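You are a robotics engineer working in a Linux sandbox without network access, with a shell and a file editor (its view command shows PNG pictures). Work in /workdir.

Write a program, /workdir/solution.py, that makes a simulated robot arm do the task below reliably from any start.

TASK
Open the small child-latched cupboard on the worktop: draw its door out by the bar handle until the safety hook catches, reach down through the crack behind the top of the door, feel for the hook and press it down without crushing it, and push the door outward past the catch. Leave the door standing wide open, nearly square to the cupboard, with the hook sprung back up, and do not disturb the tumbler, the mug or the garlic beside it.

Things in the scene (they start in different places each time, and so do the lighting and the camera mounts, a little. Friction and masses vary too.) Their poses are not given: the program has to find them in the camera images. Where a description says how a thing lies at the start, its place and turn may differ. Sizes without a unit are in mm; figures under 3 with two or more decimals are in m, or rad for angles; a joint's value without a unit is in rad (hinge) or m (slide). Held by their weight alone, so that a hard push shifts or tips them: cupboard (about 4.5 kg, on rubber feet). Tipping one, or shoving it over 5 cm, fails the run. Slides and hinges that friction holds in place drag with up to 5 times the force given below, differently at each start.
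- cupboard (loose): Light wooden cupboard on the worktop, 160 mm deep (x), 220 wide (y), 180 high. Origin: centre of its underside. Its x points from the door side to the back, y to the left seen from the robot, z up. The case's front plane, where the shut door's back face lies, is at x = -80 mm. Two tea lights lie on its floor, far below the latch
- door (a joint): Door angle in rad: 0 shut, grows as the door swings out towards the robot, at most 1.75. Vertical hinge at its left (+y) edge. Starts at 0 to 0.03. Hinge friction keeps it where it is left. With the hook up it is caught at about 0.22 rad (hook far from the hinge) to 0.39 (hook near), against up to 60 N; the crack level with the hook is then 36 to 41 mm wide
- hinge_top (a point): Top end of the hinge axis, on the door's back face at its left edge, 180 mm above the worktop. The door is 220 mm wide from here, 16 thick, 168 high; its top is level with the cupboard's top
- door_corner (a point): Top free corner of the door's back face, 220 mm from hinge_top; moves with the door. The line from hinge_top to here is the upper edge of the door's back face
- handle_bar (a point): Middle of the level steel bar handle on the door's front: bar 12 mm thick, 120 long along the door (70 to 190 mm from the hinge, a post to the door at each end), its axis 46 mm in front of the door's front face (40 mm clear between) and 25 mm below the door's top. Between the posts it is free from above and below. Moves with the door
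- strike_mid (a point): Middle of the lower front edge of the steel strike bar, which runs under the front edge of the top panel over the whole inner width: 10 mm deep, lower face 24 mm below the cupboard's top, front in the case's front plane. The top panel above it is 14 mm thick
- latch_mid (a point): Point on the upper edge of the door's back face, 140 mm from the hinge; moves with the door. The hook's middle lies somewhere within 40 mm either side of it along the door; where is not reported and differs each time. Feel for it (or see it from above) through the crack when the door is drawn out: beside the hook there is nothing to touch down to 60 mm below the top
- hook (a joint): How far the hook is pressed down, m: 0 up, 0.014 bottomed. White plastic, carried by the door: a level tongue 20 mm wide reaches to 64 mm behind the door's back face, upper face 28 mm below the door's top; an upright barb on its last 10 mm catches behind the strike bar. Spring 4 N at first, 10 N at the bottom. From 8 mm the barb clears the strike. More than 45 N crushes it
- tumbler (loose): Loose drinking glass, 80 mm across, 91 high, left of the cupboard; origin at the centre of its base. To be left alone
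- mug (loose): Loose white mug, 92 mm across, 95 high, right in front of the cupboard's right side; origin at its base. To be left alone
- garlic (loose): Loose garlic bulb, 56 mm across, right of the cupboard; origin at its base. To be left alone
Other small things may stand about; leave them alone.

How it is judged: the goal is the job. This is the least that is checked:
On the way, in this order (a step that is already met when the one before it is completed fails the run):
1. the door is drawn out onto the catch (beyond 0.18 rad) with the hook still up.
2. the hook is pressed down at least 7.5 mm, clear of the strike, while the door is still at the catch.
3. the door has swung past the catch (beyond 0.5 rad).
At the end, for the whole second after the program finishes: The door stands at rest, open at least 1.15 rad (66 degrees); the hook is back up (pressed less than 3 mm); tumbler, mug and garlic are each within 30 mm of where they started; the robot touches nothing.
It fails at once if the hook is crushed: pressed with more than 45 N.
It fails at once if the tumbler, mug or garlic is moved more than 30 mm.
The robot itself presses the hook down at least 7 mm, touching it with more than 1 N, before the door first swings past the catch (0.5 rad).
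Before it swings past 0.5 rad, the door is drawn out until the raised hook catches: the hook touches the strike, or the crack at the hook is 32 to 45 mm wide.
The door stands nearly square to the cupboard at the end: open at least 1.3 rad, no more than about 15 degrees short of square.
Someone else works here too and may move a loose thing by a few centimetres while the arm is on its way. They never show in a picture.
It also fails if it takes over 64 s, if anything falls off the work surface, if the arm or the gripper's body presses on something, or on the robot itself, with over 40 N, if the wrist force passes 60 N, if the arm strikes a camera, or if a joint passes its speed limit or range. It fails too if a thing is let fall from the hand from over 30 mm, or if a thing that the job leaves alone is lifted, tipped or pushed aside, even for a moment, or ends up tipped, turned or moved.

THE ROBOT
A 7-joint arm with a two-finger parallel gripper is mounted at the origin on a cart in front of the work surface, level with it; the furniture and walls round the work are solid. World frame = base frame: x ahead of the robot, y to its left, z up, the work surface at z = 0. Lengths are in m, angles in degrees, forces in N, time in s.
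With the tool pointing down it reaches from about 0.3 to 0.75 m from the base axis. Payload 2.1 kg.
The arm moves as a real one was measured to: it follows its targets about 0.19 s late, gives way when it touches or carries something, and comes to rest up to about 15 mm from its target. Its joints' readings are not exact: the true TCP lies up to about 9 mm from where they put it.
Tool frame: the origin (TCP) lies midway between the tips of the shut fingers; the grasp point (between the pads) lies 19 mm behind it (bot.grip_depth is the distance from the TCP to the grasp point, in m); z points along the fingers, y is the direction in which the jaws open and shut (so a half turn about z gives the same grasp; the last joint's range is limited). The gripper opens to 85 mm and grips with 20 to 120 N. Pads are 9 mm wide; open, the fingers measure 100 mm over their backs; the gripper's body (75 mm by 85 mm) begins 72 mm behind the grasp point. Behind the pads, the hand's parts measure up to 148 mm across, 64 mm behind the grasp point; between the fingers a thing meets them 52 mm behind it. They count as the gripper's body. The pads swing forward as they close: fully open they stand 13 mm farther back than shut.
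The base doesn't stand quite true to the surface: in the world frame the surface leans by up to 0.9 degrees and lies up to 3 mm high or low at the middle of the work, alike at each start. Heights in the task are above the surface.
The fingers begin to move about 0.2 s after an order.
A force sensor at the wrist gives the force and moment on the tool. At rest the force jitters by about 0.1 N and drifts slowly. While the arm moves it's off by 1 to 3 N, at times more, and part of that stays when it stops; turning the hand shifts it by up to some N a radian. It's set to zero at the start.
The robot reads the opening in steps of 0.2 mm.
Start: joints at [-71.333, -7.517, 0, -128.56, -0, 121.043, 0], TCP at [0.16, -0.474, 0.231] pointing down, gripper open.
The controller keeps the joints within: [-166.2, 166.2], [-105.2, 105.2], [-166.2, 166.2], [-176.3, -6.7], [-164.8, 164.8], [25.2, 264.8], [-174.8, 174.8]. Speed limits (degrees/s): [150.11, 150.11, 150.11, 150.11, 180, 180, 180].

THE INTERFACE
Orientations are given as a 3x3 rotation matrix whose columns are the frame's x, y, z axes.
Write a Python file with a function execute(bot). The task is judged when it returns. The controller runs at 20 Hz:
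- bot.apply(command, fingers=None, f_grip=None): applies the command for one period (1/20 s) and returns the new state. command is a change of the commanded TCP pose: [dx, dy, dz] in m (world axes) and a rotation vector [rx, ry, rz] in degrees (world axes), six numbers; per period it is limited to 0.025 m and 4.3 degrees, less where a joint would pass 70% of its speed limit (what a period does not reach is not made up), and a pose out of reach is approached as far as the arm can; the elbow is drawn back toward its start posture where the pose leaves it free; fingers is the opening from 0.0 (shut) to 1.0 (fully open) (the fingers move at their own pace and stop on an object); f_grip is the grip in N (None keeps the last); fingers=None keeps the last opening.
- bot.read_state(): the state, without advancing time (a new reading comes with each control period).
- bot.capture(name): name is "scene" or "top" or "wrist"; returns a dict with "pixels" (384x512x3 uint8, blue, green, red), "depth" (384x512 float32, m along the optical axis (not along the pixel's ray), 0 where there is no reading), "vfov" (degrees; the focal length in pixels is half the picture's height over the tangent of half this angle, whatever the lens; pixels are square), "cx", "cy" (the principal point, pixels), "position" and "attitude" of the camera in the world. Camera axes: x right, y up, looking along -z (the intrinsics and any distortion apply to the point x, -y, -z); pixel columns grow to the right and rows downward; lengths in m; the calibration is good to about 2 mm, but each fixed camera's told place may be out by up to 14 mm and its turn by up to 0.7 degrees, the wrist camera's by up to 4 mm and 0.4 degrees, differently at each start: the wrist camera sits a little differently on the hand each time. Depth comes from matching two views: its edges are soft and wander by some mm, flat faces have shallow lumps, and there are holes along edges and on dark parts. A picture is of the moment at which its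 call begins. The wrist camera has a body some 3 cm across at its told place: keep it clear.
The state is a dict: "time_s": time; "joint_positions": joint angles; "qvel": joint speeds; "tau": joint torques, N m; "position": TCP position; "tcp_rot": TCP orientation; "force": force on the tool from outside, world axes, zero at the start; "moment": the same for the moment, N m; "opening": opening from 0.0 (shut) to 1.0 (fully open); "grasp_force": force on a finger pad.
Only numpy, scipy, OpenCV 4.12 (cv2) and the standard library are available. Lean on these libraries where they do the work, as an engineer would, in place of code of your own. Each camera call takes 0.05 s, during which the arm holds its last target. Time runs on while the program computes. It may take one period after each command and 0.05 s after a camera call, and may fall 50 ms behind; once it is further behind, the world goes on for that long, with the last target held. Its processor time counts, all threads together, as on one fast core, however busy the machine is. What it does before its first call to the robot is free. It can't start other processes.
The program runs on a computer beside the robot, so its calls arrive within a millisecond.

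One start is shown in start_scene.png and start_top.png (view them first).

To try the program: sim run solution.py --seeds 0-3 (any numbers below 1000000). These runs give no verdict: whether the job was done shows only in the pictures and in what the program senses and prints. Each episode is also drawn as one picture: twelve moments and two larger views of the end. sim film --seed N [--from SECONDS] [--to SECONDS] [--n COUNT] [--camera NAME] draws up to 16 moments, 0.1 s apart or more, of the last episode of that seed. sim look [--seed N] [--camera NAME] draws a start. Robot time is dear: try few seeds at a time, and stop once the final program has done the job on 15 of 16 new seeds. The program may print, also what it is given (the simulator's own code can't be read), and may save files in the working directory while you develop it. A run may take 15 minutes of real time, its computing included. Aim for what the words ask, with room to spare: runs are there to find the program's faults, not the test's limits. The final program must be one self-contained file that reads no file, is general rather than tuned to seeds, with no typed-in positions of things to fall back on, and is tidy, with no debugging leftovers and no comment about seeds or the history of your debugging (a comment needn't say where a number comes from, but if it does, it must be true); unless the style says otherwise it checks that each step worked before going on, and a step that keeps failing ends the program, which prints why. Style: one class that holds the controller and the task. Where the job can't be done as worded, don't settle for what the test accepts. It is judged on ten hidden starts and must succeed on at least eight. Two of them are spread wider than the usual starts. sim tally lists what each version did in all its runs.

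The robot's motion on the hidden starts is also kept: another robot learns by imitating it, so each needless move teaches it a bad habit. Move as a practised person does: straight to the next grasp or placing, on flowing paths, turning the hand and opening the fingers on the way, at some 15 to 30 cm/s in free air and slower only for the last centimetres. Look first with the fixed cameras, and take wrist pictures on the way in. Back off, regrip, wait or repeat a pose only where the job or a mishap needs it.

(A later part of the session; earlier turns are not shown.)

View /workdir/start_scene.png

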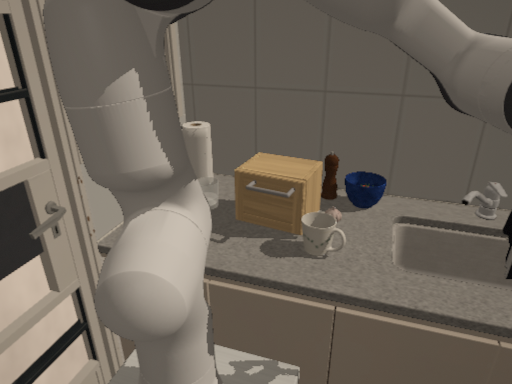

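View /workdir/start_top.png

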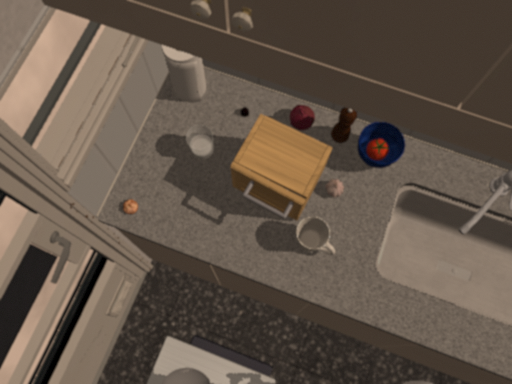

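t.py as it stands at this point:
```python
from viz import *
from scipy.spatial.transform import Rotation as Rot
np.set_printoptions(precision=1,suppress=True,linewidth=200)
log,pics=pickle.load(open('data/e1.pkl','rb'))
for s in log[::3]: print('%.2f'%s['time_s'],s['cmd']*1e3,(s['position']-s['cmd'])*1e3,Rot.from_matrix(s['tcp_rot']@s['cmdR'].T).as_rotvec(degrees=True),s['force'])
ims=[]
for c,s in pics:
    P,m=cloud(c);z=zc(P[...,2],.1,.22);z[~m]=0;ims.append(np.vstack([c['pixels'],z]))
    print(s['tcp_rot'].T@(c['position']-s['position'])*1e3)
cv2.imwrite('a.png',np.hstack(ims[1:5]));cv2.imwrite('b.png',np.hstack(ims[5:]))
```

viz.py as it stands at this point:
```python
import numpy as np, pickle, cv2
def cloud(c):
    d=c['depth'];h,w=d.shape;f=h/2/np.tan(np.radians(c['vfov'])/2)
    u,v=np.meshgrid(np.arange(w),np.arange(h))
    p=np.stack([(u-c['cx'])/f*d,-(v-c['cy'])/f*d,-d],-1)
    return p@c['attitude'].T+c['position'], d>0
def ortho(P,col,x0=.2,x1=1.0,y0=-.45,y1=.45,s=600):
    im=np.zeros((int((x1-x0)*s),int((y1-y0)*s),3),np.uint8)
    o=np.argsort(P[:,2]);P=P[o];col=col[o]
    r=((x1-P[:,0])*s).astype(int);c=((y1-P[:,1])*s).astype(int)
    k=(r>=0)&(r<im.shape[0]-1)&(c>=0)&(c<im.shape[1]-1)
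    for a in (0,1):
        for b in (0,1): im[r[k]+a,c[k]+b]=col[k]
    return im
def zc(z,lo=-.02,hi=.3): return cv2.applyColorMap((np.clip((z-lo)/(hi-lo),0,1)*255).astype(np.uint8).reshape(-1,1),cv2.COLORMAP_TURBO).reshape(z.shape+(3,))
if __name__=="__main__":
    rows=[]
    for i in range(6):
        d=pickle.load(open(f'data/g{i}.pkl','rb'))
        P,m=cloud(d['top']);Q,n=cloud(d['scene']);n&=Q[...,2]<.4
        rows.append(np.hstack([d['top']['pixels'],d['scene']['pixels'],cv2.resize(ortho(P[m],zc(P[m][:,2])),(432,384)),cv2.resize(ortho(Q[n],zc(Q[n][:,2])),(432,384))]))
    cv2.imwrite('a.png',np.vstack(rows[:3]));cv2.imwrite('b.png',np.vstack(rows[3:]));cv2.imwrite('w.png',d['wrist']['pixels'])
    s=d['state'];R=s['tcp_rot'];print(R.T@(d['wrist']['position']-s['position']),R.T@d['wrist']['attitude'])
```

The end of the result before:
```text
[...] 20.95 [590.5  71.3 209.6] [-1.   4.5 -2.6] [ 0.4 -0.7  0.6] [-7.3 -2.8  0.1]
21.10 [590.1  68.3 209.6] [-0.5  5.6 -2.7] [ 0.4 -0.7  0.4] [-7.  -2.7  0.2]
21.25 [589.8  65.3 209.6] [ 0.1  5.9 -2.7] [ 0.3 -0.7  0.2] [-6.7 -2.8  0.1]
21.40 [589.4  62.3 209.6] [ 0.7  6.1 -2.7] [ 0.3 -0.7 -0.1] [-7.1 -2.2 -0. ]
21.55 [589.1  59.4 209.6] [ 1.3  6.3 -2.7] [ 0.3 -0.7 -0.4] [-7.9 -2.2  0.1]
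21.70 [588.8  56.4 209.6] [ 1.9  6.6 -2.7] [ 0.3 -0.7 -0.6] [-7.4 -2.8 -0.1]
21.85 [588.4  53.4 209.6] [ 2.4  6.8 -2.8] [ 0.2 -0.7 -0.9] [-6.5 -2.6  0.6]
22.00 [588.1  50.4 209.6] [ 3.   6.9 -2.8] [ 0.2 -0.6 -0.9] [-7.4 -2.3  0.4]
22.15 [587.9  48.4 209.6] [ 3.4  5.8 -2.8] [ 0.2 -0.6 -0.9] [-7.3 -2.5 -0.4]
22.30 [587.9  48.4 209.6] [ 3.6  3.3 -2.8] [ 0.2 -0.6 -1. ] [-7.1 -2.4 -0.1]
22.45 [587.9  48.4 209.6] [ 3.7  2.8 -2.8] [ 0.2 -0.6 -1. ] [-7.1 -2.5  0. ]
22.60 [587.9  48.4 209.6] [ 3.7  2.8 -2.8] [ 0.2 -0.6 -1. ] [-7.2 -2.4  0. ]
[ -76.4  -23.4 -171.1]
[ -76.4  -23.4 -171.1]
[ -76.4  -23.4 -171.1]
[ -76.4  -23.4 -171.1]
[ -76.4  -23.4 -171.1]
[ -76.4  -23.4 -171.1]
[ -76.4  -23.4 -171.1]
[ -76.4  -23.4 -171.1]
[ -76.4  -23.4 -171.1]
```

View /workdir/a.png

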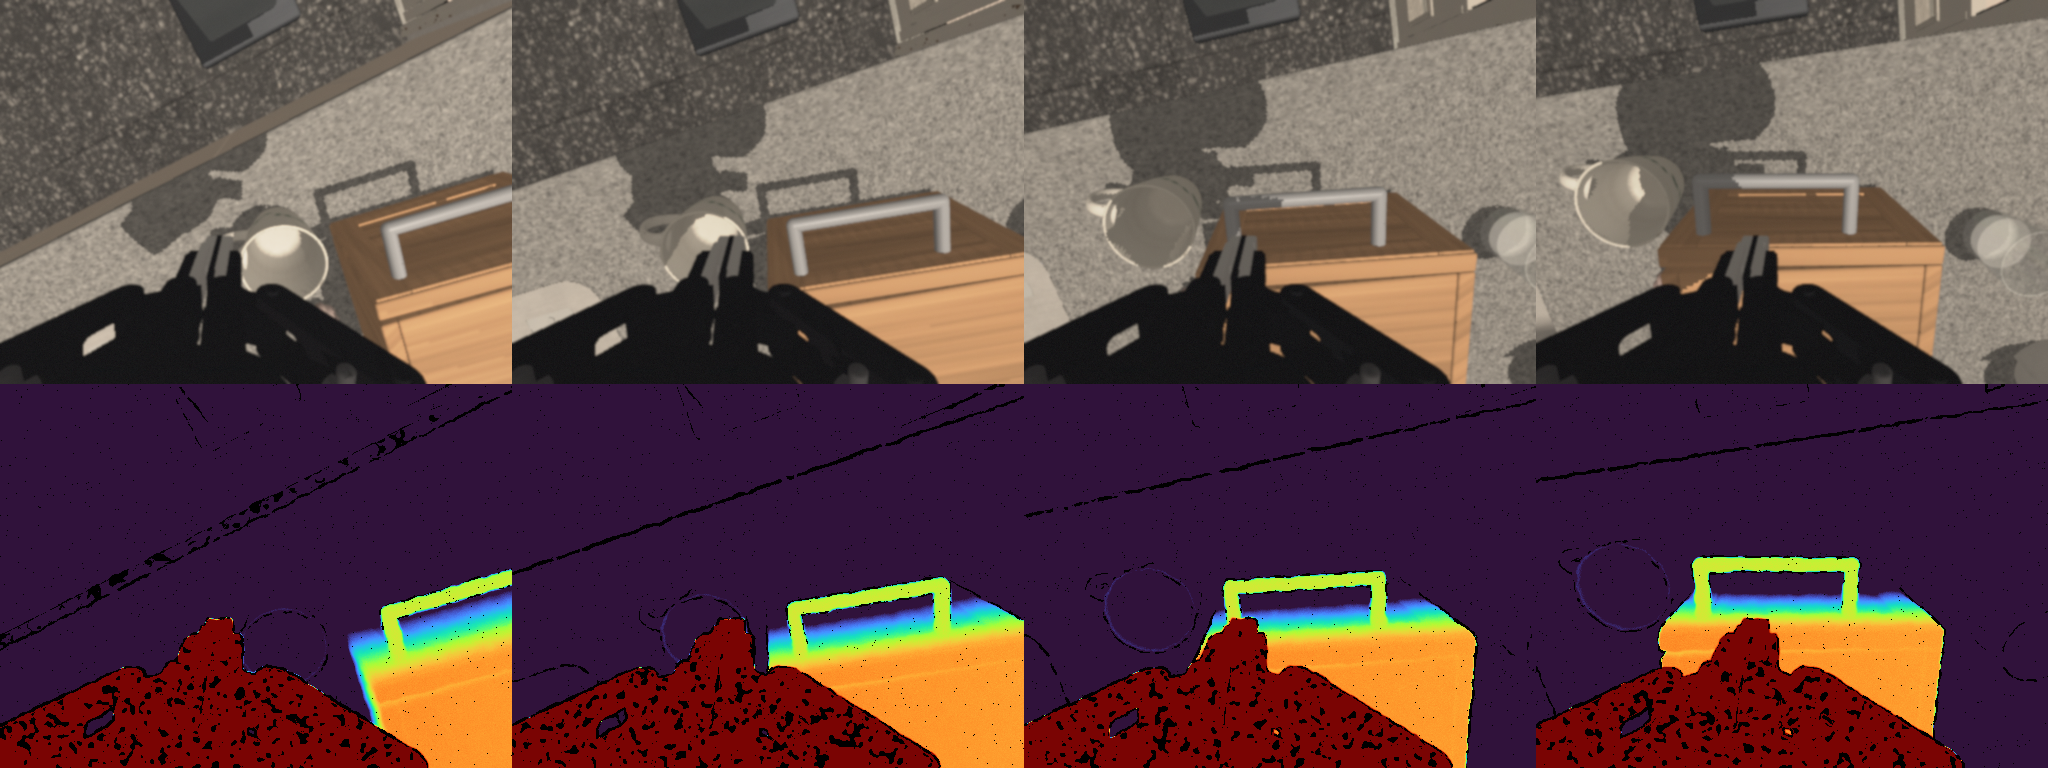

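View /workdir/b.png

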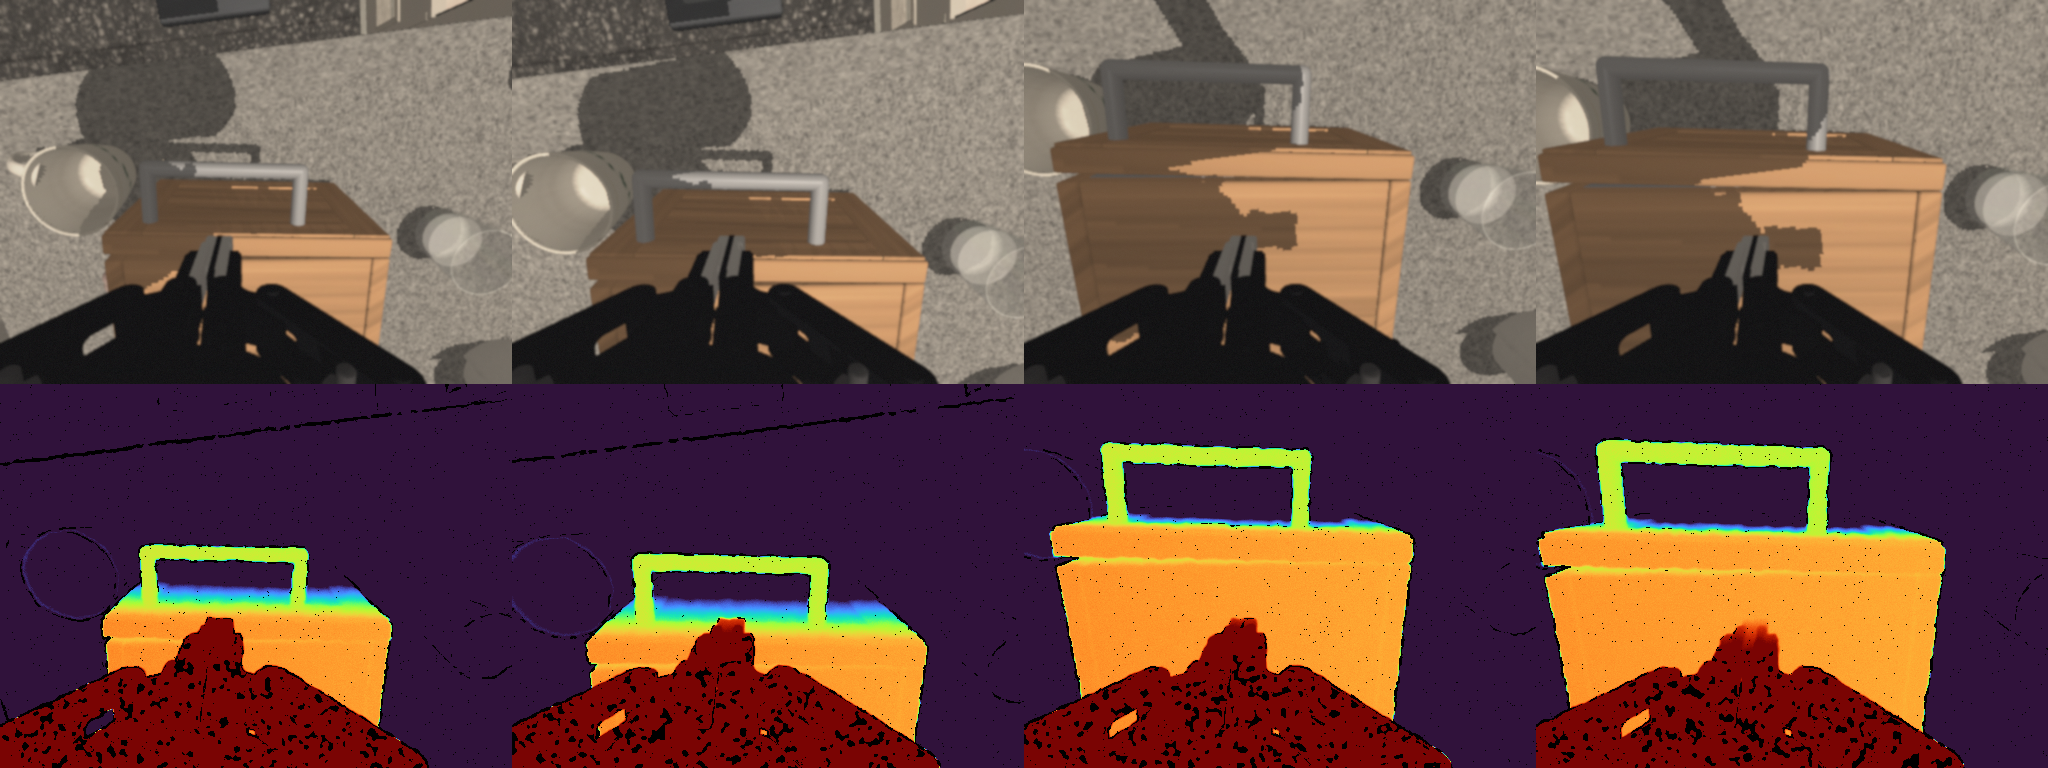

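```bash
cd /workdir; cat > t.py <<'E'
from viz import *
np.set_printoptions(precision=1,suppress=True,linewidth=200)
log,pics=pickle.load(open('data/e1.pkl','rb'))
def sc(a,b,a0,b0,s,n=500,m=700):
    im=np.zeros((n,m,3),np.uint8)
    for g in range(0,max(n,m),int(s/100)): cv2.line(im,(g,0),(g,n),(50,50,50));cv2.line(im,(0,g),(m,g),(50,50,50))
    c=((a-a0)*s).astype(int);r=((b0-b)*s).astype(int);k=(r>=0)&(r<n)&(c>=0)&(c<m);im[r[k],c[k]]=255;return im
c,s=pics[1];P,m=cloud(c);T=(P[m]-s['position'])@s['tcp_rot']
r1=[sc(T[:,0],-T[:,2],-.07,.09,5000),sc(T[:,1],-T[:,2],-.07,.09,5000),cv2.resize(c['pixels'][210:360,110:320],(700,500),interpolation=cv2.INTER_CUBIC)]
for z in np.arange(.005,-.07,-.005):
    k=(abs(T[:,2]-z)<.0025)&(abs(T[:,0])<.05)&(abs(T[:,1])<.06)
    if k.sum()>5:print(round(z*1e3),k.sum(),np.percentile(T[k,0],[2,50,98])*1e3,np.percentile(T[k,1],[2,50,98])*1e3)
yaw=np.radians(-8.5);Rz=np.array([[np.cos(yaw),-np.sin(yaw),0],[np.sin(yaw),np.cos(yaw),0],[0,0,1]])
r2=[]
for i in (2,4,7):
    c,s=pics[i];P,m=cloud(c);Q=(P[m]-[.55,.04,0])@Rz;k=(Q[:,2]>.14)&(Q[:,2]<.195);r2.append(sc(-Q[k,1],Q[k,0],-.14,.1,2500))
r3=[]
for i in (2,4,7):
    c,s=pics[i];P,m=cloud(c);Q=(P[m]-[.55,.04,0])@Rz;k=abs(Q[:,1])<.03;r3.append(sc(Q[k,0],Q[k,2],-.09,.2,5000))
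cv2.imwrite('a.png',np.vstack([np.hstack(r) for r in (r1,r2,r3)]))
E
python3 t.py
```

View /workdir/a.png

```text
5 15 [ 0.6  4.2 17.9] [-12.6  -1.4  21.1]
0 25 [-2.4 -1.4 15.1] [-12.5  -2.8  19.7]
-5 62 [-3.5 -3.  20. ] [-15.3  -4.5  17.3]
-10 89 [-4.  -3.1 23.2] [-15.3  -3.1  12.5]
-15 72 [-5.7 -3.3 26. ] [-15.3  -2.4  42.8]
-20 90 [-7.  -3.5 22. ] [-16.9  -3.1  15. ]
-25 167 [-7.8 -4.9 17.3] [-16.1  -3.2  15.3]
-30 223 [-7.9 -5.5 14.2] [-21.3  -4.2  10.9]
-35 283 [-8.1 -5.6 14.4] [-14.7  -0.9  24.2]
-40 387 [-8.  -5.5 32.7] [-16.9  -1.2  20. ]
-45 392 [-7.8 -5.4 23.3] [-21.6  -2.8  38.8]
-50 297 [-7.8 -6.  26.6] [-31.   -2.4  44.4]
-55 188 [-9.3 -6.1 27.9] [-41.1  -1.1  50.3]
-60 293 [-11.5  -7.3  19.3] [-39.4  -1.8  46.7]
-65 922 [-12.3  -9.9  14.8] [-35.2  -1.6  36. ]
-70 1661 [-12.5 -10.2  10.2] [-36.5  -0.4  31.7]
```

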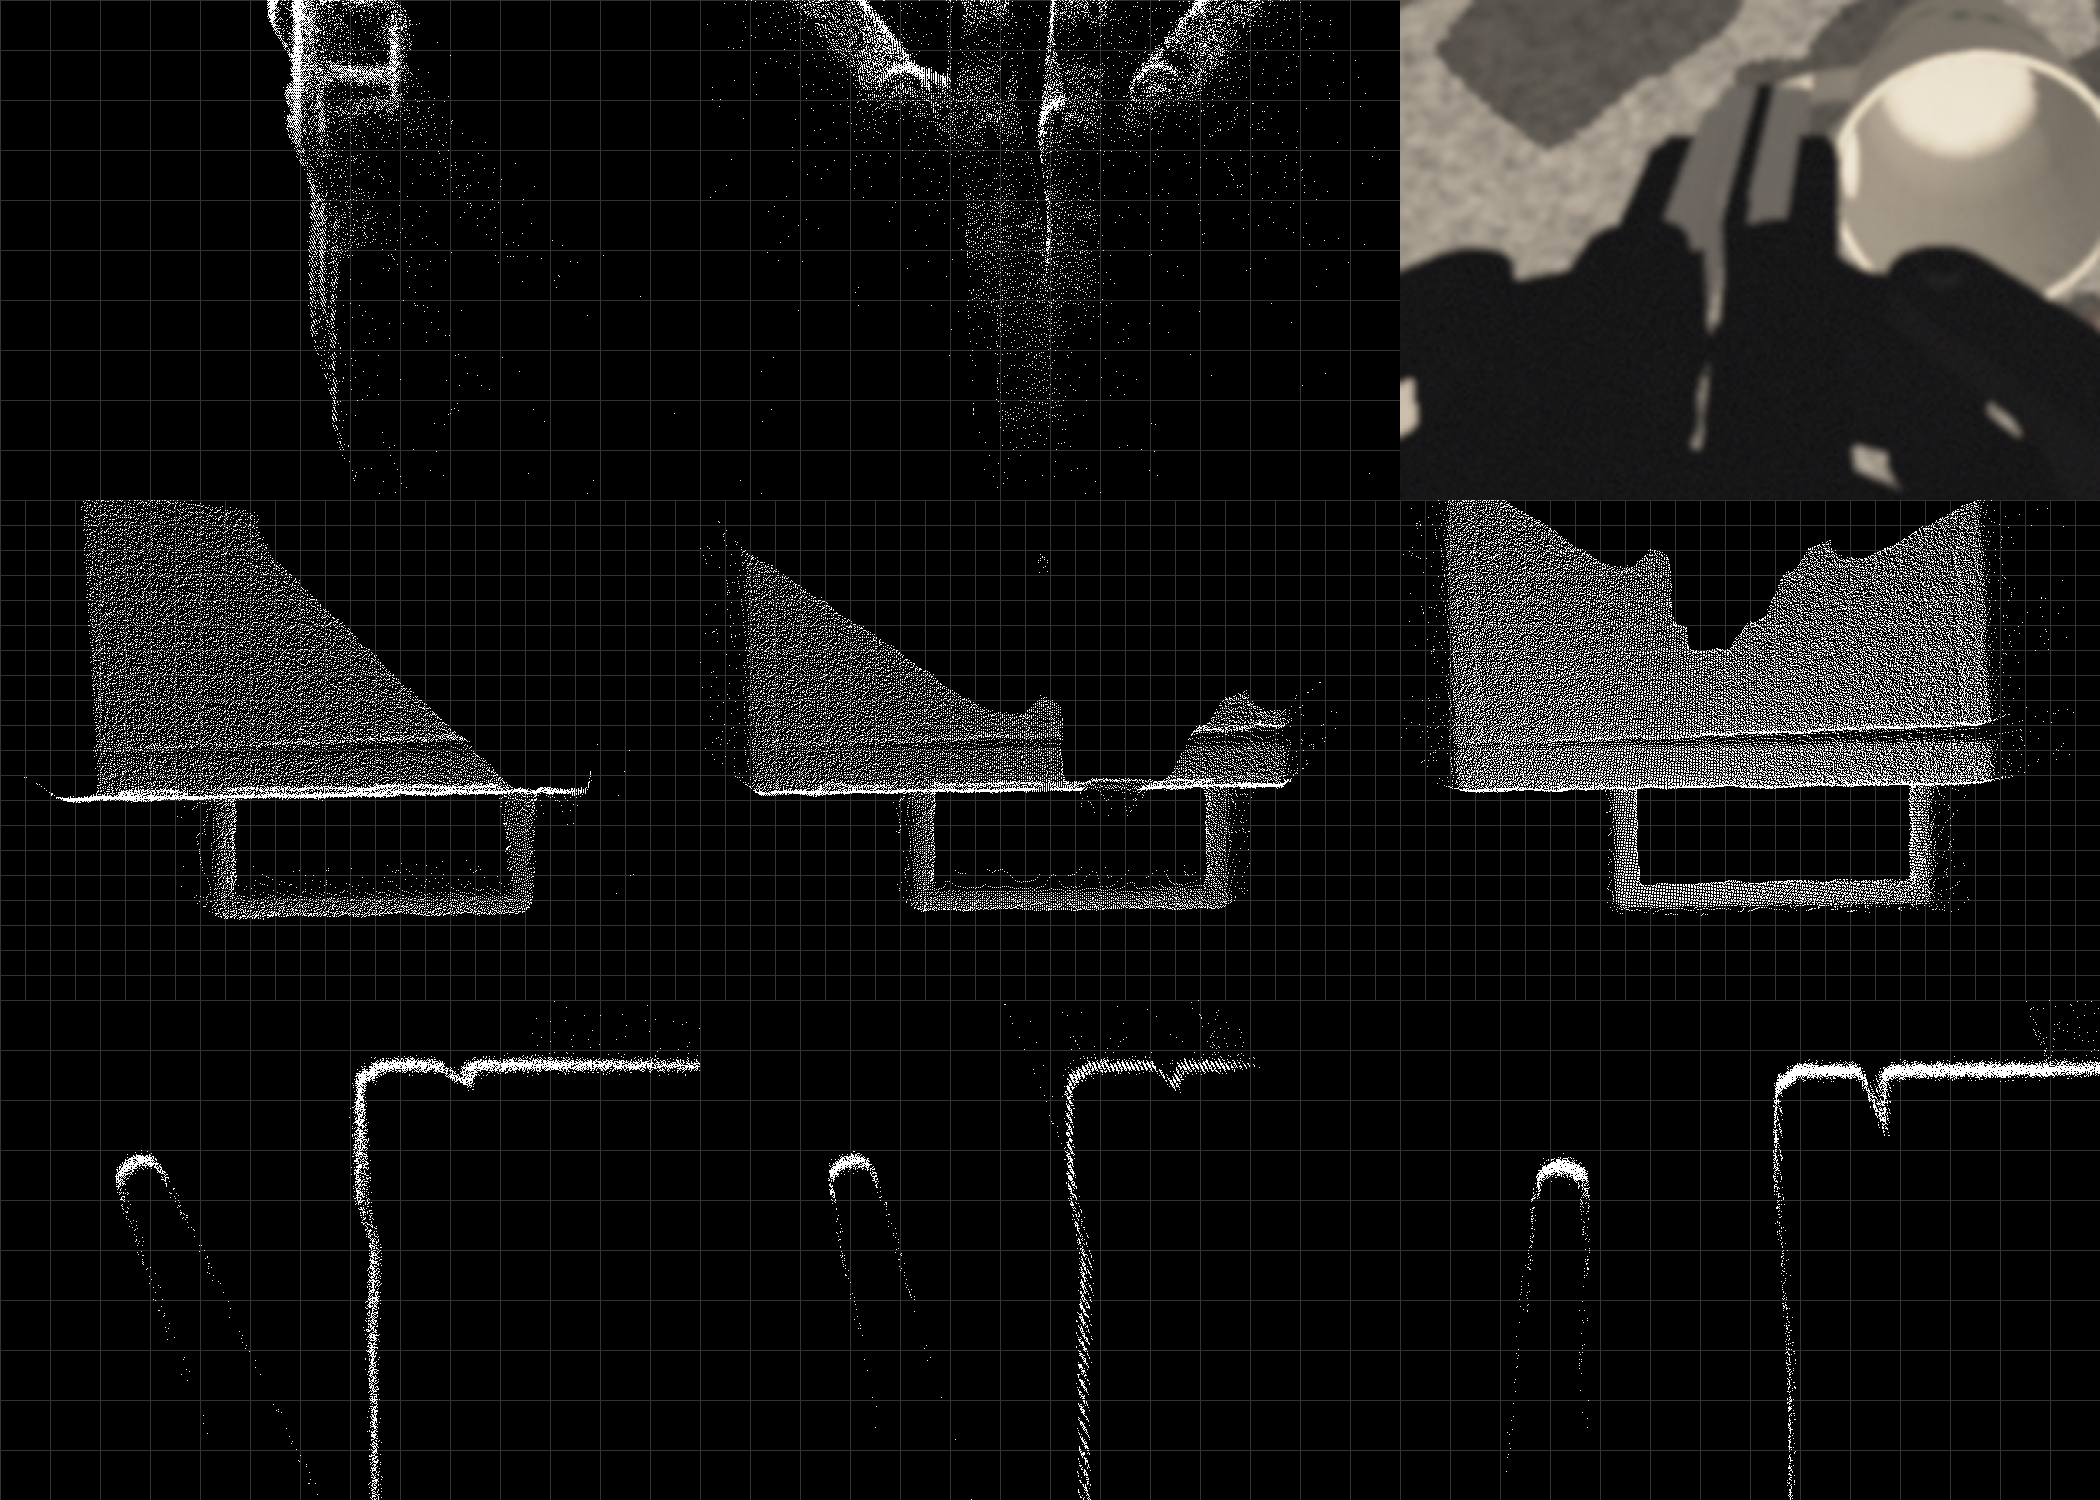

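```bash
cd /workdir; cat > solution.py <<'E'
"""Open a child-latched cupboard with the shut fingers, pointing down.

The fingers dip behind the bar handle and draw the door onto its catch, hop over the door into
the crack, press the hook down, and push the door round from behind until it stands wide open.

Door coordinates (m): `along` the door from the hinge, `behind` its back face, `below` its top.
A heading is the world yaw (rad) of a direction pointing into the cupboard's front or the door's.
"""
from collections import deque

import cv2
import numpy as np
from scipy.spatial.transform import Rotation

DT = 0.05

# Cupboard, door, handle and hook
CASE_DEPTH, CASE_WIDTH, CASE_HEIGHT = 0.160, 0.220, 0.180
DOOR_THICKNESS = 0.016
BAR_BEHIND, BAR_BELOW, BAR_RADIUS = -0.062, 0.025, 0.006
POSTS_ALONG = (0.070, 0.190)
HOOK_ALONG = (0.100, 0.180)
HOOK_WIDTH, HOOK_BELOW, HOOK_TRAVEL, HOOK_LENGTH = 0.020, 0.028, 0.014, 0.064
BARB_BEHIND, STRIKE_DEPTH = 0.054, 0.010
CAUGHT_CRACK = 0.033

# Where the fingertips go
FINGER_HALF = 0.006
PULL_ALONG, PULL_ENTRY, PULL_BELOW = 0.135, -0.038, 0.042
PRESS_BEHIND = 0.017
PUSH_BELOW = 0.018
OPEN_ANGLE, OPEN_ENOUGH = 1.52, 1.38

# Forces (N); a level pull of some 20 N at the handle would tip the cupboard
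BUMP_FORCE = 5.0
CATCH_FORCE = 6.5
TOUCH_FORCE = 2.5
PRESS_FORCE, PRESS_LIMIT = 11.0, 20.0
JAM_FORCE = 12.0

# Motion
TRAVEL_SPEED, HOP_SPEED, SWING_SPEED = 0.28, 0.16, 0.17
ACCELERATION, TURN_ACCELERATION, TURN_SPEED = 0.7, 4.0, 1.2
ATTEMPTS = 3


class Mishap(Exception):
    """A step did not work."""


class CupboardOpener:
    def __init__(self, bot):
        self.bot = bot
        self.state = bot.read_state()

        # Reference motion, the pose last commanded, and the trim that offsets joint friction
        self.ref = self.state["position"].copy()
        self.yaw = np.arctan2(self.state["tcp_rot"][1, 0], self.state["tcp_rot"][0, 0])
        self.velocity = np.zeros(3)
        self.yaw_rate = 0.0
        self.sent = self.ref.copy()
        self.sent_rot = self.state["tcp_rot"].copy()
        self.lagged = [self.ref.copy(), self.ref.copy()]
        self.trim = np.zeros(3)
        self.forces = deque([self.state["force"]], maxlen=5)
        self.force_zero = np.zeros(3)

        # What is known of the cupboard
        self.hinge = None
        self.top = None
        self.case_heading = None
        self.door_heading = None
        self.hook_along = None

    # ------------------------------------------------------------------ controller

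    @property
    def tip(self):
        return self.state["position"]

    @property
    def force(self):
        return np.mean(list(self.forces)[-2:], axis=0) - self.force_zero

    def tare(self):
        self.force_zero = np.median(self.forces, axis=0)

    def step(self, velocity, yaw, free=(1, 1, 1)):
        """Move one period towards a velocity and a hand yaw; trim only the `free` world axes."""
        change = velocity - self.velocity
        self.velocity += change * min(1.0, ACCELERATION * DT / (np.linalg.norm(change) + 1e-9))
        self.ref = self.ref + self.velocity * DT
        rate = np.clip(5.0 * (yaw - self.yaw), -TURN_SPEED, TURN_SPEED)
        self.yaw_rate += np.clip(rate - self.yaw_rate, -TURN_ACCELERATION * DT, TURN_ACCELERATION * DT)
        self.yaw += self.yaw_rate * DT

        target = self.ref + self.trim
        rot = Rotation.from_euler("xz", [np.pi, self.yaw]).as_matrix()
        turn = Rotation.from_matrix(rot @ self.sent_rot.T).as_rotvec(degrees=True)
        command = np.r_[target - self.sent, turn]
        self.sent, self.sent_rot = target, rot
        self.sense(self.bot.apply(command, fingers=0.0))
        gain = 0.16 / (1.0 + (np.linalg.norm(self.velocity) / 0.15) ** 2)
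        self.trim = np.clip(self.trim + gain * np.multiply(free, self.lagged[1] - self.tip), -0.015, 0.015)

    def sense(self, state):
        """Take in a new state, and work out where the lagging arm ought to be by now."""
        for _ in range(round((state["time_s"] - self.state["time_s"]) / DT)):
            self.lagged[1] = self.lagged[1] + 0.4 * (self.lagged[0] - self.lagged[1])
            self.lagged[0] = self.lagged[0] + 0.4 * (self.ref - self.lagged[0])
        self.state = state
        self.forces.append(state["force"])

    def towards(self, goal, speed, climb):
        """Velocity that takes the reference to a goal, levelly and vertically, without overshoot."""
        def approach(gap, limit):
            distance = np.linalg.norm(gap) + 1e-9
            return gap / distance * min(limit, np.sqrt(ACCELERATION * distance), 6.0 * distance)

        gap = goal - self.ref
        return np.r_[approach(gap[:2], speed), approach(gap[2:], climb)]

    def relax(self):
        """Restart the reference where the tip is, and let go of any force built up against it."""
        self.ref = self.tip.copy()
        self.lagged = [self.tip.copy(), self.tip.copy()]
        self.trim = np.zeros(3)
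        self.velocity = np.zeros(3)

    def periods(self, seconds, doing):
        """Count control periods until the caller leaves the loop; give up when time runs out."""
        yield from range(round(seconds / DT))
        raise Mishap(f"timed out while {doing}")

    # ------------------------------------------------------------------ geometry

    @staticmethod
    def axes(heading):
        """Rows: the level `along` and `behind` directions for a heading."""
        c, s = np.cos(heading), np.sin(heading)
        return np.array([[s, -c], [c, s]])

    @property
    def door_angle(self):
        return self.case_heading - self.door_heading

    def to_world(self, along, behind, below):
        return np.r_[self.hinge + np.array([along, behind]) @ self.axes(self.door_heading), self.top - below]

    def to_door(self, points):
        along, behind = ((points[..., :2] - self.hinge) @ self.axes(self.door_heading).T).T
        return along, behind, self.top - points[..., 2]

    def heading_at(self, point, behind):
        """The door heading that puts a point at the given distance behind the door."""
        arm = point[:2] - self.hinge
        along, back = self.axes(self.case_heading) @ arm
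        return self.case_heading + np.arctan2(back, along) - np.arcsin(behind / np.linalg.norm(arm))

    def round_hinge(self, radius, speed):
        """Level velocity that carries the reference round the hinge in the opening direction."""
        arm = self.ref[:2] - self.hinge
        out = arm / np.linalg.norm(arm)
        return speed * np.array([out[1], -out[0]]) + 4.0 * (radius - np.linalg.norm(arm)) * out

    # ------------------------------------------------------------------ perception

    def cloud(self, camera):
        """World points of a new picture, NaN where there is no depth."""
        shot = self.bot.capture(camera)
        depth = np.where(shot["depth"] > 0, shot["depth"], np.nan)
        rows, cols = np.indices(depth.shape)
        focal = depth.shape[0] / 2 / np.tan(np.radians(shot["vfov"]) / 2)
        rays = np.dstack([(cols - shot["cx"]) / focal, (shot["cy"] - rows) / focal, -np.ones(depth.shape)])
        return (rays * depth[..., None]) @ shot["attitude"].T + shot["position"]

    def find_cupboard(self):
        """Place the cupboard roughly from its flat top in the overhead picture."""
        points = self.cloud("top")
        level = (np.abs(points[..., 2] - CASE_HEIGHT) < 0.035).astype(np.uint8)
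        level = cv2.morphologyEx(level, cv2.MORPH_CLOSE, np.ones((3, 3)))
        level = cv2.morphologyEx(level, cv2.MORPH_OPEN, np.ones((7, 7)))
        count, labels, stats, _ = cv2.connectedComponentsWithStats(level)
        expected = np.array([CASE_DEPTH + DOOR_THICKNESS, CASE_WIDTH])
        for label in 1 + np.argsort(-stats[1:count, cv2.CC_STAT_AREA])[:5]:
            patch = points[labels == label]
            top = np.nanmedian(patch[:, 2])
            patch = patch[np.abs(patch[:, 2] - top) < 0.008]
            centre, size, degrees = cv2.minAreaRect(patch[:, :2].astype(np.float32))
            if np.all(np.abs(np.sort(size) - expected) < 0.04):
                self.case_heading = self.door_heading = np.radians((degrees + 45) % 90 - 45)
                corner = np.array([-CASE_WIDTH / 2, DOOR_THICKNESS - expected[0] / 2])
                self.hinge = centre + corner @ self.axes(self.case_heading)
                self.top = top
                return
        raise Mishap("the cupboard is not in the overhead picture")

    def look(self):
        """Fit the door to a wrist picture by its handle; return the points near it, or None."""
        points = self.cloud("wrist").reshape(-1, 3)
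        points = points[np.abs(points[:, 2] - self.top + 0.015) < 0.06]
        middle = self.to_world(np.mean(POSTS_ALONG), BAR_BEHIND / 2, 0.0)[:2]
        points = points[np.linalg.norm(points[:, :2] - middle, axis=1) < 0.18]
        if len(points) < 1000:
            return None
        counts, edges = np.histogram(points[:, 2], bins=40, range=(self.top - 0.03, self.top + 0.03))
        near_top = np.abs(points[:, 2] - edges[counts.argmax()]) < 0.005
        if near_top.sum() < 500:
            return None
        top = np.median(points[near_top, 2])
        ridge = np.abs(top - points[:, 2] - (BAR_BELOW - BAR_RADIUS + 0.001)) < 0.004
        pose = self.fit_handle(points[ridge, :2], middle)
        if pose is None:
            return None
        self.hinge, self.door_heading = pose
        self.top = top
        return points

    def fit_handle(self, ridge, middle):
        """Hinge place and door heading from level points on the handle's upper side, or None."""
        cell, reach = 0.002, 0.18
        corner = np.array([POSTS_ALONG[0], BAR_BEHIND]) - BAR_RADIUS
        span, stand = round(np.ptp(POSTS_ALONG) / cell), round(-(BAR_BEHIND + DOOR_THICKNESS) / cell)
        thick = round(2 * BAR_RADIUS / cell)
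        shape = np.ones((span + thick, stand), np.float32)
        shape[thick:-thick, thick:] = -0.2

        best = (0.0, None, None)
        for heading in self.door_heading + np.radians(np.arange(-18, 19, 3)):
            index = (((ridge - middle) @ self.axes(heading).T + reach) / cell).astype(int)
            grid = np.zeros((round(2 * reach / cell) + 1,) * 2, np.float32)
            grid[index[:, 0], index[:, 1]] = 1.0
            _, score, _, (col, row) = cv2.minMaxLoc(cv2.matchTemplate(grid, shape, cv2.TM_CCORR))
            if score > best[0]:
                hinge = middle + (np.array([row, col]) * cell - reach - corner) @ self.axes(heading)
                best = (score, hinge, heading)
        score, hinge, heading = best
        if score < 0.45 * np.sum(shape > 0):
            return None

        for _ in range(2):
            along, behind = self.axes(heading) @ (ridge - hinge).T
            bar = (np.abs(behind - BAR_BEHIND) < 0.010) & (np.abs(along - np.mean(POSTS_ALONG)) < 0.050)
            posts = [(np.abs(behind - BAR_BEHIND - 0.022) < 0.012) & (np.abs(along - post) < 0.012)
                     for post in POSTS_ALONG]
            if bar.sum() < 100 or min(post.sum() for post in posts) < 20:
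                return None
            slope, offset = np.polyfit(along[bar] - np.mean(POSTS_ALONG), behind[bar], 1)
            centre = np.mean([np.median(along[post]) for post in posts]), offset
            bar_middle = hinge + np.array(centre) @ self.axes(heading)
            heading += np.arctan(slope)
            hinge = bar_middle - np.array([np.mean(POSTS_ALONG), BAR_BEHIND]) @ self.axes(heading)
        return hinge, heading

    def measure_crack(self, points):
        """Correct the case's heading from the front edge of its top, seen through the crack."""
        along, behind, below = self.to_door(points)
        edge = (np.abs(below - 0.012) < 0.007) & (np.abs(along - 0.14) < 0.06) & (behind > 0.08 * along)
        if edge.sum() > 100:
            self.case_heading = self.door_heading + np.median(np.arctan2(behind[edge], along[edge]))

    def find_hook(self, points):
        """The tongue's place along the door and below its top, or None if it does not show."""
        along, behind, below = self.to_door(points)
        crack = along * np.tan(min(self.door_angle, 0.5))
        tongue = (np.abs(below - HOOK_BELOW - 0.003) < 0.009) & (behind > 0.010) & (behind < crack - 0.004)
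        along, below = along[tongue], below[tongue]
        places = np.arange(HOOK_ALONG[0] - 0.006, HOOK_ALONG[1] + 0.007, 0.001)
        inside = np.abs(along - places[:, None]) < HOOK_WIDTH / 2 + 0.001
        counts = inside.sum(axis=1)
        if counts.max() < 80 + 2 * np.percentile(counts, 25):
            return None
        hook = inside[counts.argmax()]
        return np.mean(np.percentile(along[hook], [10, 90])), np.median(below[hook])

    # ------------------------------------------------------------------ moves

    def hover(self, spot, speed, look, marks):
        """Fly to just above a spot on the door, calling `look` at each distance in `marks`.

        `spot` gives the place in door coordinates, so each picture corrects the flight.
        """
        marks = list(marks)
        for _ in self.periods(9.0, "flying to the door"):
            goal = self.to_world(*spot(), 0.0)
            miss = np.linalg.norm((goal - self.tip)[:2])
            if marks and miss < marks[0]:
                marks.pop(0)
                look()
                goal = self.to_world(*spot(), 0.0)
                miss = np.linalg.norm((goal - self.tip)[:2])
            if not marks and miss < 0.005:
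                return
            goal[2] += min(0.015 + 0.5 * miss, 0.050)
            velocity = self.towards(goal, speed, 0.12)
            ahead = np.linalg.norm((goal - self.ref)[:2])
            share = min(1.0, 0.25 * np.linalg.norm(self.velocity) / (ahead + 1e-9))
            self.step(velocity, self.yaw + share * (self.door_heading - self.yaw))

    def lift_out(self, behind, height):
        """Ease off to a distance behind the door and rise until the tip is at a height above it."""
        self.relax()
        goal = self.to_world(self.to_door(self.tip)[0], behind, -height - 0.020)
        for _ in self.periods(3.0, "lifting the fingers out"):
            if self.tip[2] > self.top + height:
                return
            self.step(self.towards(goal, 0.06, HOP_SPEED), self.yaw)

    def dip(self, along, behind, below):
        """Lower the fingers into a gap; return whether they got down without meeting anything."""
        self.tare()
        goal, yaw = self.to_world(along, behind, below + 0.004), self.yaw
        for _ in self.periods(3.0, "lowering the fingers"):
            if self.force[2] > BUMP_FORCE:
                return False
            if self.tip[2] < self.top - below + 0.006:
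                return True
            self.step(self.towards(goal, 0.05, 0.08), yaw)

    # ------------------------------------------------------------------ task

    def reach_behind_handle(self):
        """Bring the fingers down between the bar and the door."""
        seen = []

        def look():
            angle = self.door_angle
            seen.append(self.look() is not None)
            self.case_heading = self.door_heading + angle

        for _ in range(ATTEMPTS):
            self.hover(lambda: (PULL_ALONG, PULL_ENTRY), TRAVEL_SPEED, look, (0.10, 0.05, 0.012))
            if not seen[-1]:
                why = "the handle does not show in the wrist picture"
                self.find_cupboard()
            elif self.dip(PULL_ALONG, PULL_ENTRY, PULL_BELOW):
                return
            else:
                why = "the fingers do not get down behind the handle"
                self.lift_out(PULL_ENTRY, 0.015)
        raise Mishap(why)

    def draw_to_catch(self, pull):
        """Draw the bar round the hinge until the door resists with `pull`, then lift the fingers out."""
        self.tare()
        contact = BAR_BEHIND + BAR_RADIUS + FINGER_HALF
        radius, start, yaw = np.hypot(PULL_ALONG, contact), self.door_heading, self.yaw
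        for _ in self.periods(7.0, "drawing the door out"):
            self.door_heading = min(start, self.heading_at(self.tip, contact))
            resistance = self.force[:2] @ self.axes(self.door_heading)[1]
            if resistance > pull or self.door_angle > 0.48:
                break
            speed = 0.05 if self.heading_at(self.ref, contact) > self.case_heading - 0.15 else 0.028
            sink = 4.0 * (self.top - PULL_BELOW - self.ref[2])
            self.step(np.r_[self.round_hinge(radius, speed), sink], yaw, free=(0, 0, 1))
        self.lift_out(contact + 0.007, 0.002)

    def reach_over_hook(self):
        """Hop over the door to above the hook; return whether the door proves to be at the catch."""
        angle = np.clip(self.door_angle, 0.2, 0.42)
        guess = (BARB_BEHIND * np.cos(angle) - STRIKE_DEPTH) / np.sin(angle) - HOOK_WIDTH / 2
        self.hook_along = np.clip(guess, *HOOK_ALONG)

        def look():
            points = self.look()
            if points is not None:
                self.measure_crack(points)
                hook = self.find_hook(points)
                if hook is not None:
                    self.hook_along = hook[0]

        self.hover(lambda: (self.hook_along, PRESS_BEHIND), HOP_SPEED, look, (0.025, 0.010))
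        return self.hook_along * np.sin(self.door_angle) > CAUGHT_CRACK

    def press_hook(self, along):
        """Feel down for the tongue and press it to its stop; return whether it gave way."""
        self.tare()
        goal, yaw = self.to_world(along, PRESS_BEHIND, 0.1), self.yaw
        touched = None
        for _ in self.periods(6.0, "pressing the hook"):
            below, load = self.top - self.tip[2], self.force[2]
            if touched is None and load > TOUCH_FORCE:
                touched = below
            if touched is None:
                if below > HOOK_BELOW + 0.016:
                    return False
                speed = 0.06 if self.top - self.ref[2] < HOOK_BELOW - 0.008 else 0.03
                self.step(self.towards(goal, 0.05, speed), yaw)
            elif touched < HOOK_BELOW - 0.012:
                return False
            elif load > PRESS_LIMIT or (load > PRESS_FORCE and below - touched > HOOK_TRAVEL - 0.004):
                return below - touched > HOOK_TRAVEL / 2
            else:
                self.step(self.towards(goal, 0.05, 0.035), yaw, free=(1, 1, 0))

    def swing_open(self, holding_hook):
        """Push the door round from behind, easing off the hook once its barb is out of the case.

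        Returns whether the door went all the way without jamming.
        """
        along, behind, _ = self.to_door(self.tip)
        radius = np.hypot(along, behind)
        clear = np.arctan2(HOOK_LENGTH + 0.004, self.hook_along - HOOK_WIDTH / 2)
        end = self.case_heading - OPEN_ANGLE
        start = self.door_heading
        for _ in self.periods(10.0, "swinging the door open"):
            self.door_heading = min(start, self.heading_at(self.tip, FINGER_HALF))
            if self.door_heading < end + 0.03:
                return True
            if self.force[:2] @ self.axes(self.door_heading)[1] > JAM_FORCE:
                return False
            holding_hook = holding_hook and self.door_angle < clear
            lead = self.heading_at(self.ref, FINGER_HALF)
            left = max(0.0, (lead - end + 0.04) * radius)
            if holding_hook:
                speed, climb = 0.06, 0.004 * (self.force[2] - PRESS_FORCE - 1.0)
            else:
                speed = min(SWING_SPEED, np.sqrt(0.3 * left), 5.0 * left)
                climb = np.clip(4.0 * (self.top - PUSH_BELOW - self.ref[2]), -0.06, 0.06)
            self.step(np.r_[self.round_hinge(radius, speed), climb], min(start, lead), free=(0, 0, 0))

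    def check_open(self):
        """Look at the door from above; return whether it stands wide open."""
        points = self.look()
        if points is None:
            raise Mishap("the opened door does not show in the wrist picture")
        hook = self.find_hook(points)
        if hook is not None and hook[1] > HOOK_BELOW + 0.005:
            raise Mishap("the hook has not sprung back up")
        return self.door_angle > OPEN_ENOUGH

    def stop(self):
        """Bring the arm to rest."""
        while np.linalg.norm(self.velocity) > 1e-6 or abs(self.yaw_rate) > 1e-6:
            self.step(np.zeros(3), self.yaw, free=(0, 0, 0))

    def bring_to_catch(self):
        for attempt in range(ATTEMPTS):
            self.reach_behind_handle()
            self.draw_to_catch(CATCH_FORCE + 2.5 * attempt)
            if self.reach_over_hook():
                return
        raise Mishap("the door does not come out as far as the catch")

    def release_and_open(self):
        seen_at = self.hook_along
        shifts = 0.016 * np.array([0, 1, -1, 2, -2, 3, -3, 4, -4, 5, -5])
        places = [p for p in seen_at + shifts if HOOK_ALONG[0] - 0.008 < p < HOOK_ALONG[1] + 0.008]
        for attempt, along in enumerate(places):
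            if attempt:
                self.hover(lambda: (along, PRESS_BEHIND), HOP_SPEED, self.look, (0.010,))
            self.hook_along = along
            if self.press_hook(along) and self.swing_open(holding_hook=True):
                return
            self.lift_out(PRESS_BEHIND, 0.002)
            if self.door_angle > 0.7:
                return
        raise Mishap("the hook was not found, or does not let the door go")

    def leave_open(self):
        for attempt in range(ATTEMPTS):
            if attempt:
                self.hover(lambda: (self.hook_along, PRESS_BEHIND), HOP_SPEED, None, ())
                if self.dip(self.hook_along, PRESS_BEHIND, PUSH_BELOW):
                    self.swing_open(holding_hook=False)
            self.lift_out(PRESS_BEHIND, 0.025)
            if self.check_open():
                return
        raise Mishap(f"the door stands at only {self.door_angle:.2f} rad")

    def run(self):
        try:
            self.find_cupboard()
            self.bring_to_catch()
            self.release_and_open()
            self.leave_open()
            print(f"The door stands open at {self.door_angle:.2f} rad.")
        except Mishap as why:
            print(f"Stopped: {why}.")
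            self.relax()
            self.step(np.zeros(3), self.yaw)
        self.stop()


def execute(bot):
    CupboardOpener(bot).run()
E
cat > devtail.py <<'E'

# ---- development wrapper
import pickle, os, time as _t
class _Bot:
    def __init__(s,b): s.b=b;s.log=[];s.pics=[];s.o=None;s.ph=''
    def read_state(s): return s.b.read_state()
    def capture(s,n):
        c=s.b.capture(n);s.pics.append((n,c,s.o.state,s.o.hinge,s.o.door_heading,s.o.case_heading,s.o.top));return c
    def apply(s,c,**k):
        st=s.b.apply(c,**k);o=s.o
        s.log.append(dict(st,ref=o.ref.copy(),trim=o.trim.copy(),ph=s.ph,f0=o.force_zero.copy(),hinge=o.hinge,dh=o.door_heading,ch=o.case_heading,top=o.top,cmd=np.array(c)));return st
def execute(bot):
    b=_Bot(bot);o=CupboardOpener(b);b.o=o
    def wrap(n):
        f=getattr(o,n)
        def g(*a,**k):
            if n not in('look','find_hook','measure_crack'): b.ph=n
            t=_t.process_time();r=f(*a,**k)
            rr=('pts' if r is not None else None) if n=='look' else (np.round(np.array(r)*1e3,1) if isinstance(r,tuple) else r)
            al,be,bl=o.to_door(o.tip)
            print('%5.2f %-14s -> %s | hinge %s top %.1f door %.3f case %.3f ang %.3f tip %.0f %.0f %.0f %s'%(o.state['time_s'],n,rr,(o.hinge*1e3).round(1),o.top*1e3,o.door_heading,o.case_heading,o.door_angle,al*1e3,be*1e3,bl*1e3,'cpu %.0f'%((_t.process_time()-t)*1e3) if n=='look' else ''))
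            return r
        setattr(o,n,g)
    for n in 'find_cupboard look find_hook hover lift_out dip draw_to_catch press_hook swing_open'.split(): wrap(n)
    try: o.run()
    finally: pickle.dump((b.log,b.pics),open('runs/r%03d.pkl'%len(os.listdir('runs')),'wb'))
E
mkdir -p runs; cat > show.py <<'E'
import sys,pickle,numpy as np
from solution import CupboardOpener as C
np.set_printoptions(precision=1,suppress=True,linewidth=200,formatter={'float':'{:6.1f}'.format})
log,pics=pickle.load(open('runs/r%03d.pkl'%int(sys.argv[1]),'rb'))
t0=float(sys.argv[2]);n=int(sys.argv[3]);t1=float(sys.argv[4]) if len(sys.argv)>4 else 99
for s in log[::n]:
    if not t0<=s['time_s']<=t1: continue
    A=C.axes(s['dh']);d=lambda p:np.r_[A@(p[:2]-s['hinge']),s['top']-p[2]]*1e3;f=s['force']-s['f0']
    print('%5.2f %-8.8s %.3f'%(s['time_s'],s['ph'],s['ch']-s['dh']),'tip',d(s['position']),'ref',d(s['ref']),'trim',s['trim']*1e3,'F',np.r_[A@f[:2],f[2]])
E
cat > t.py <<'E'
import pickle,numpy as np,time
from solution import *
class B:
    def read_state(s): return s.s
    def capture(s,n): return s.d[n]
b=B()
for i in (1,2,3,4,5,0):
    b.d=pickle.load(open(f'data/g{i}.pkl','rb'));b.s=b.d['state'];o=CupboardOpener(b);o.find_cupboard();print(o.hinge,o.case_heading,o.top)
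log,pics=pickle.load(open('data/e1.pkl','rb'))
for c,s in pics:
    o.find_cupboard();o.hinge=o.hinge+[.03,-.03];b.d['wrist']=c;t=time.time();r=o.look();print(r is not None,o.hinge,o.door_heading,o.top,time.time()-t)
E
python3 t.py
```

```text
[0.58005392 0.11205145] 0.09326023120569765 0.1922502014648988
[0.56102656 0.15878368] -0.10002992844003024 0.1866601050129335
[0.47794626 0.1904615 ] 0.06505282372671618 0.1852199928844266
[0.57495158 0.13818443] -0.23408493559913082 0.16875091322505553
[0.51153246 0.19509514] 0.2630752916326496 0.17528744391496875
[0.63683954 0.13948044] -0.1695601376539825 0.18042343449494624
False [0.66683954 0.10948044] -0.1695601376539825 0.18042343449494624 0.021856307983398438
False [0.66683954 0.10948044] -0.1695601376539825 0.18042343449494624 0.023154258728027344
True [0.56520666 0.16034667] -0.13166473979091692 0.186167323367129 0.024419069290161133
True [0.56750112 0.16079428] -0.13454492094455764 0.18588390703466112 0.023801088333129883
True [0.56894104 0.16092202] -0.139363552077331 0.1858496765140741 0.02061176300048828
True [0.56903008 0.16101963] -0.13596143673172628 0.1858024152456212 0.022857666015625
True [0.56847653 0.16137178] -0.13445059869369758 0.1851398116441096 0.022437572479248047
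True [0.57020176 0.15995404] -0.1311423730611925 0.18556677375682357 0.02394270896911621
True [0.57022859 0.15998614] -0.13226122863546663 0.18494104450293797 0.03070831298828125
```

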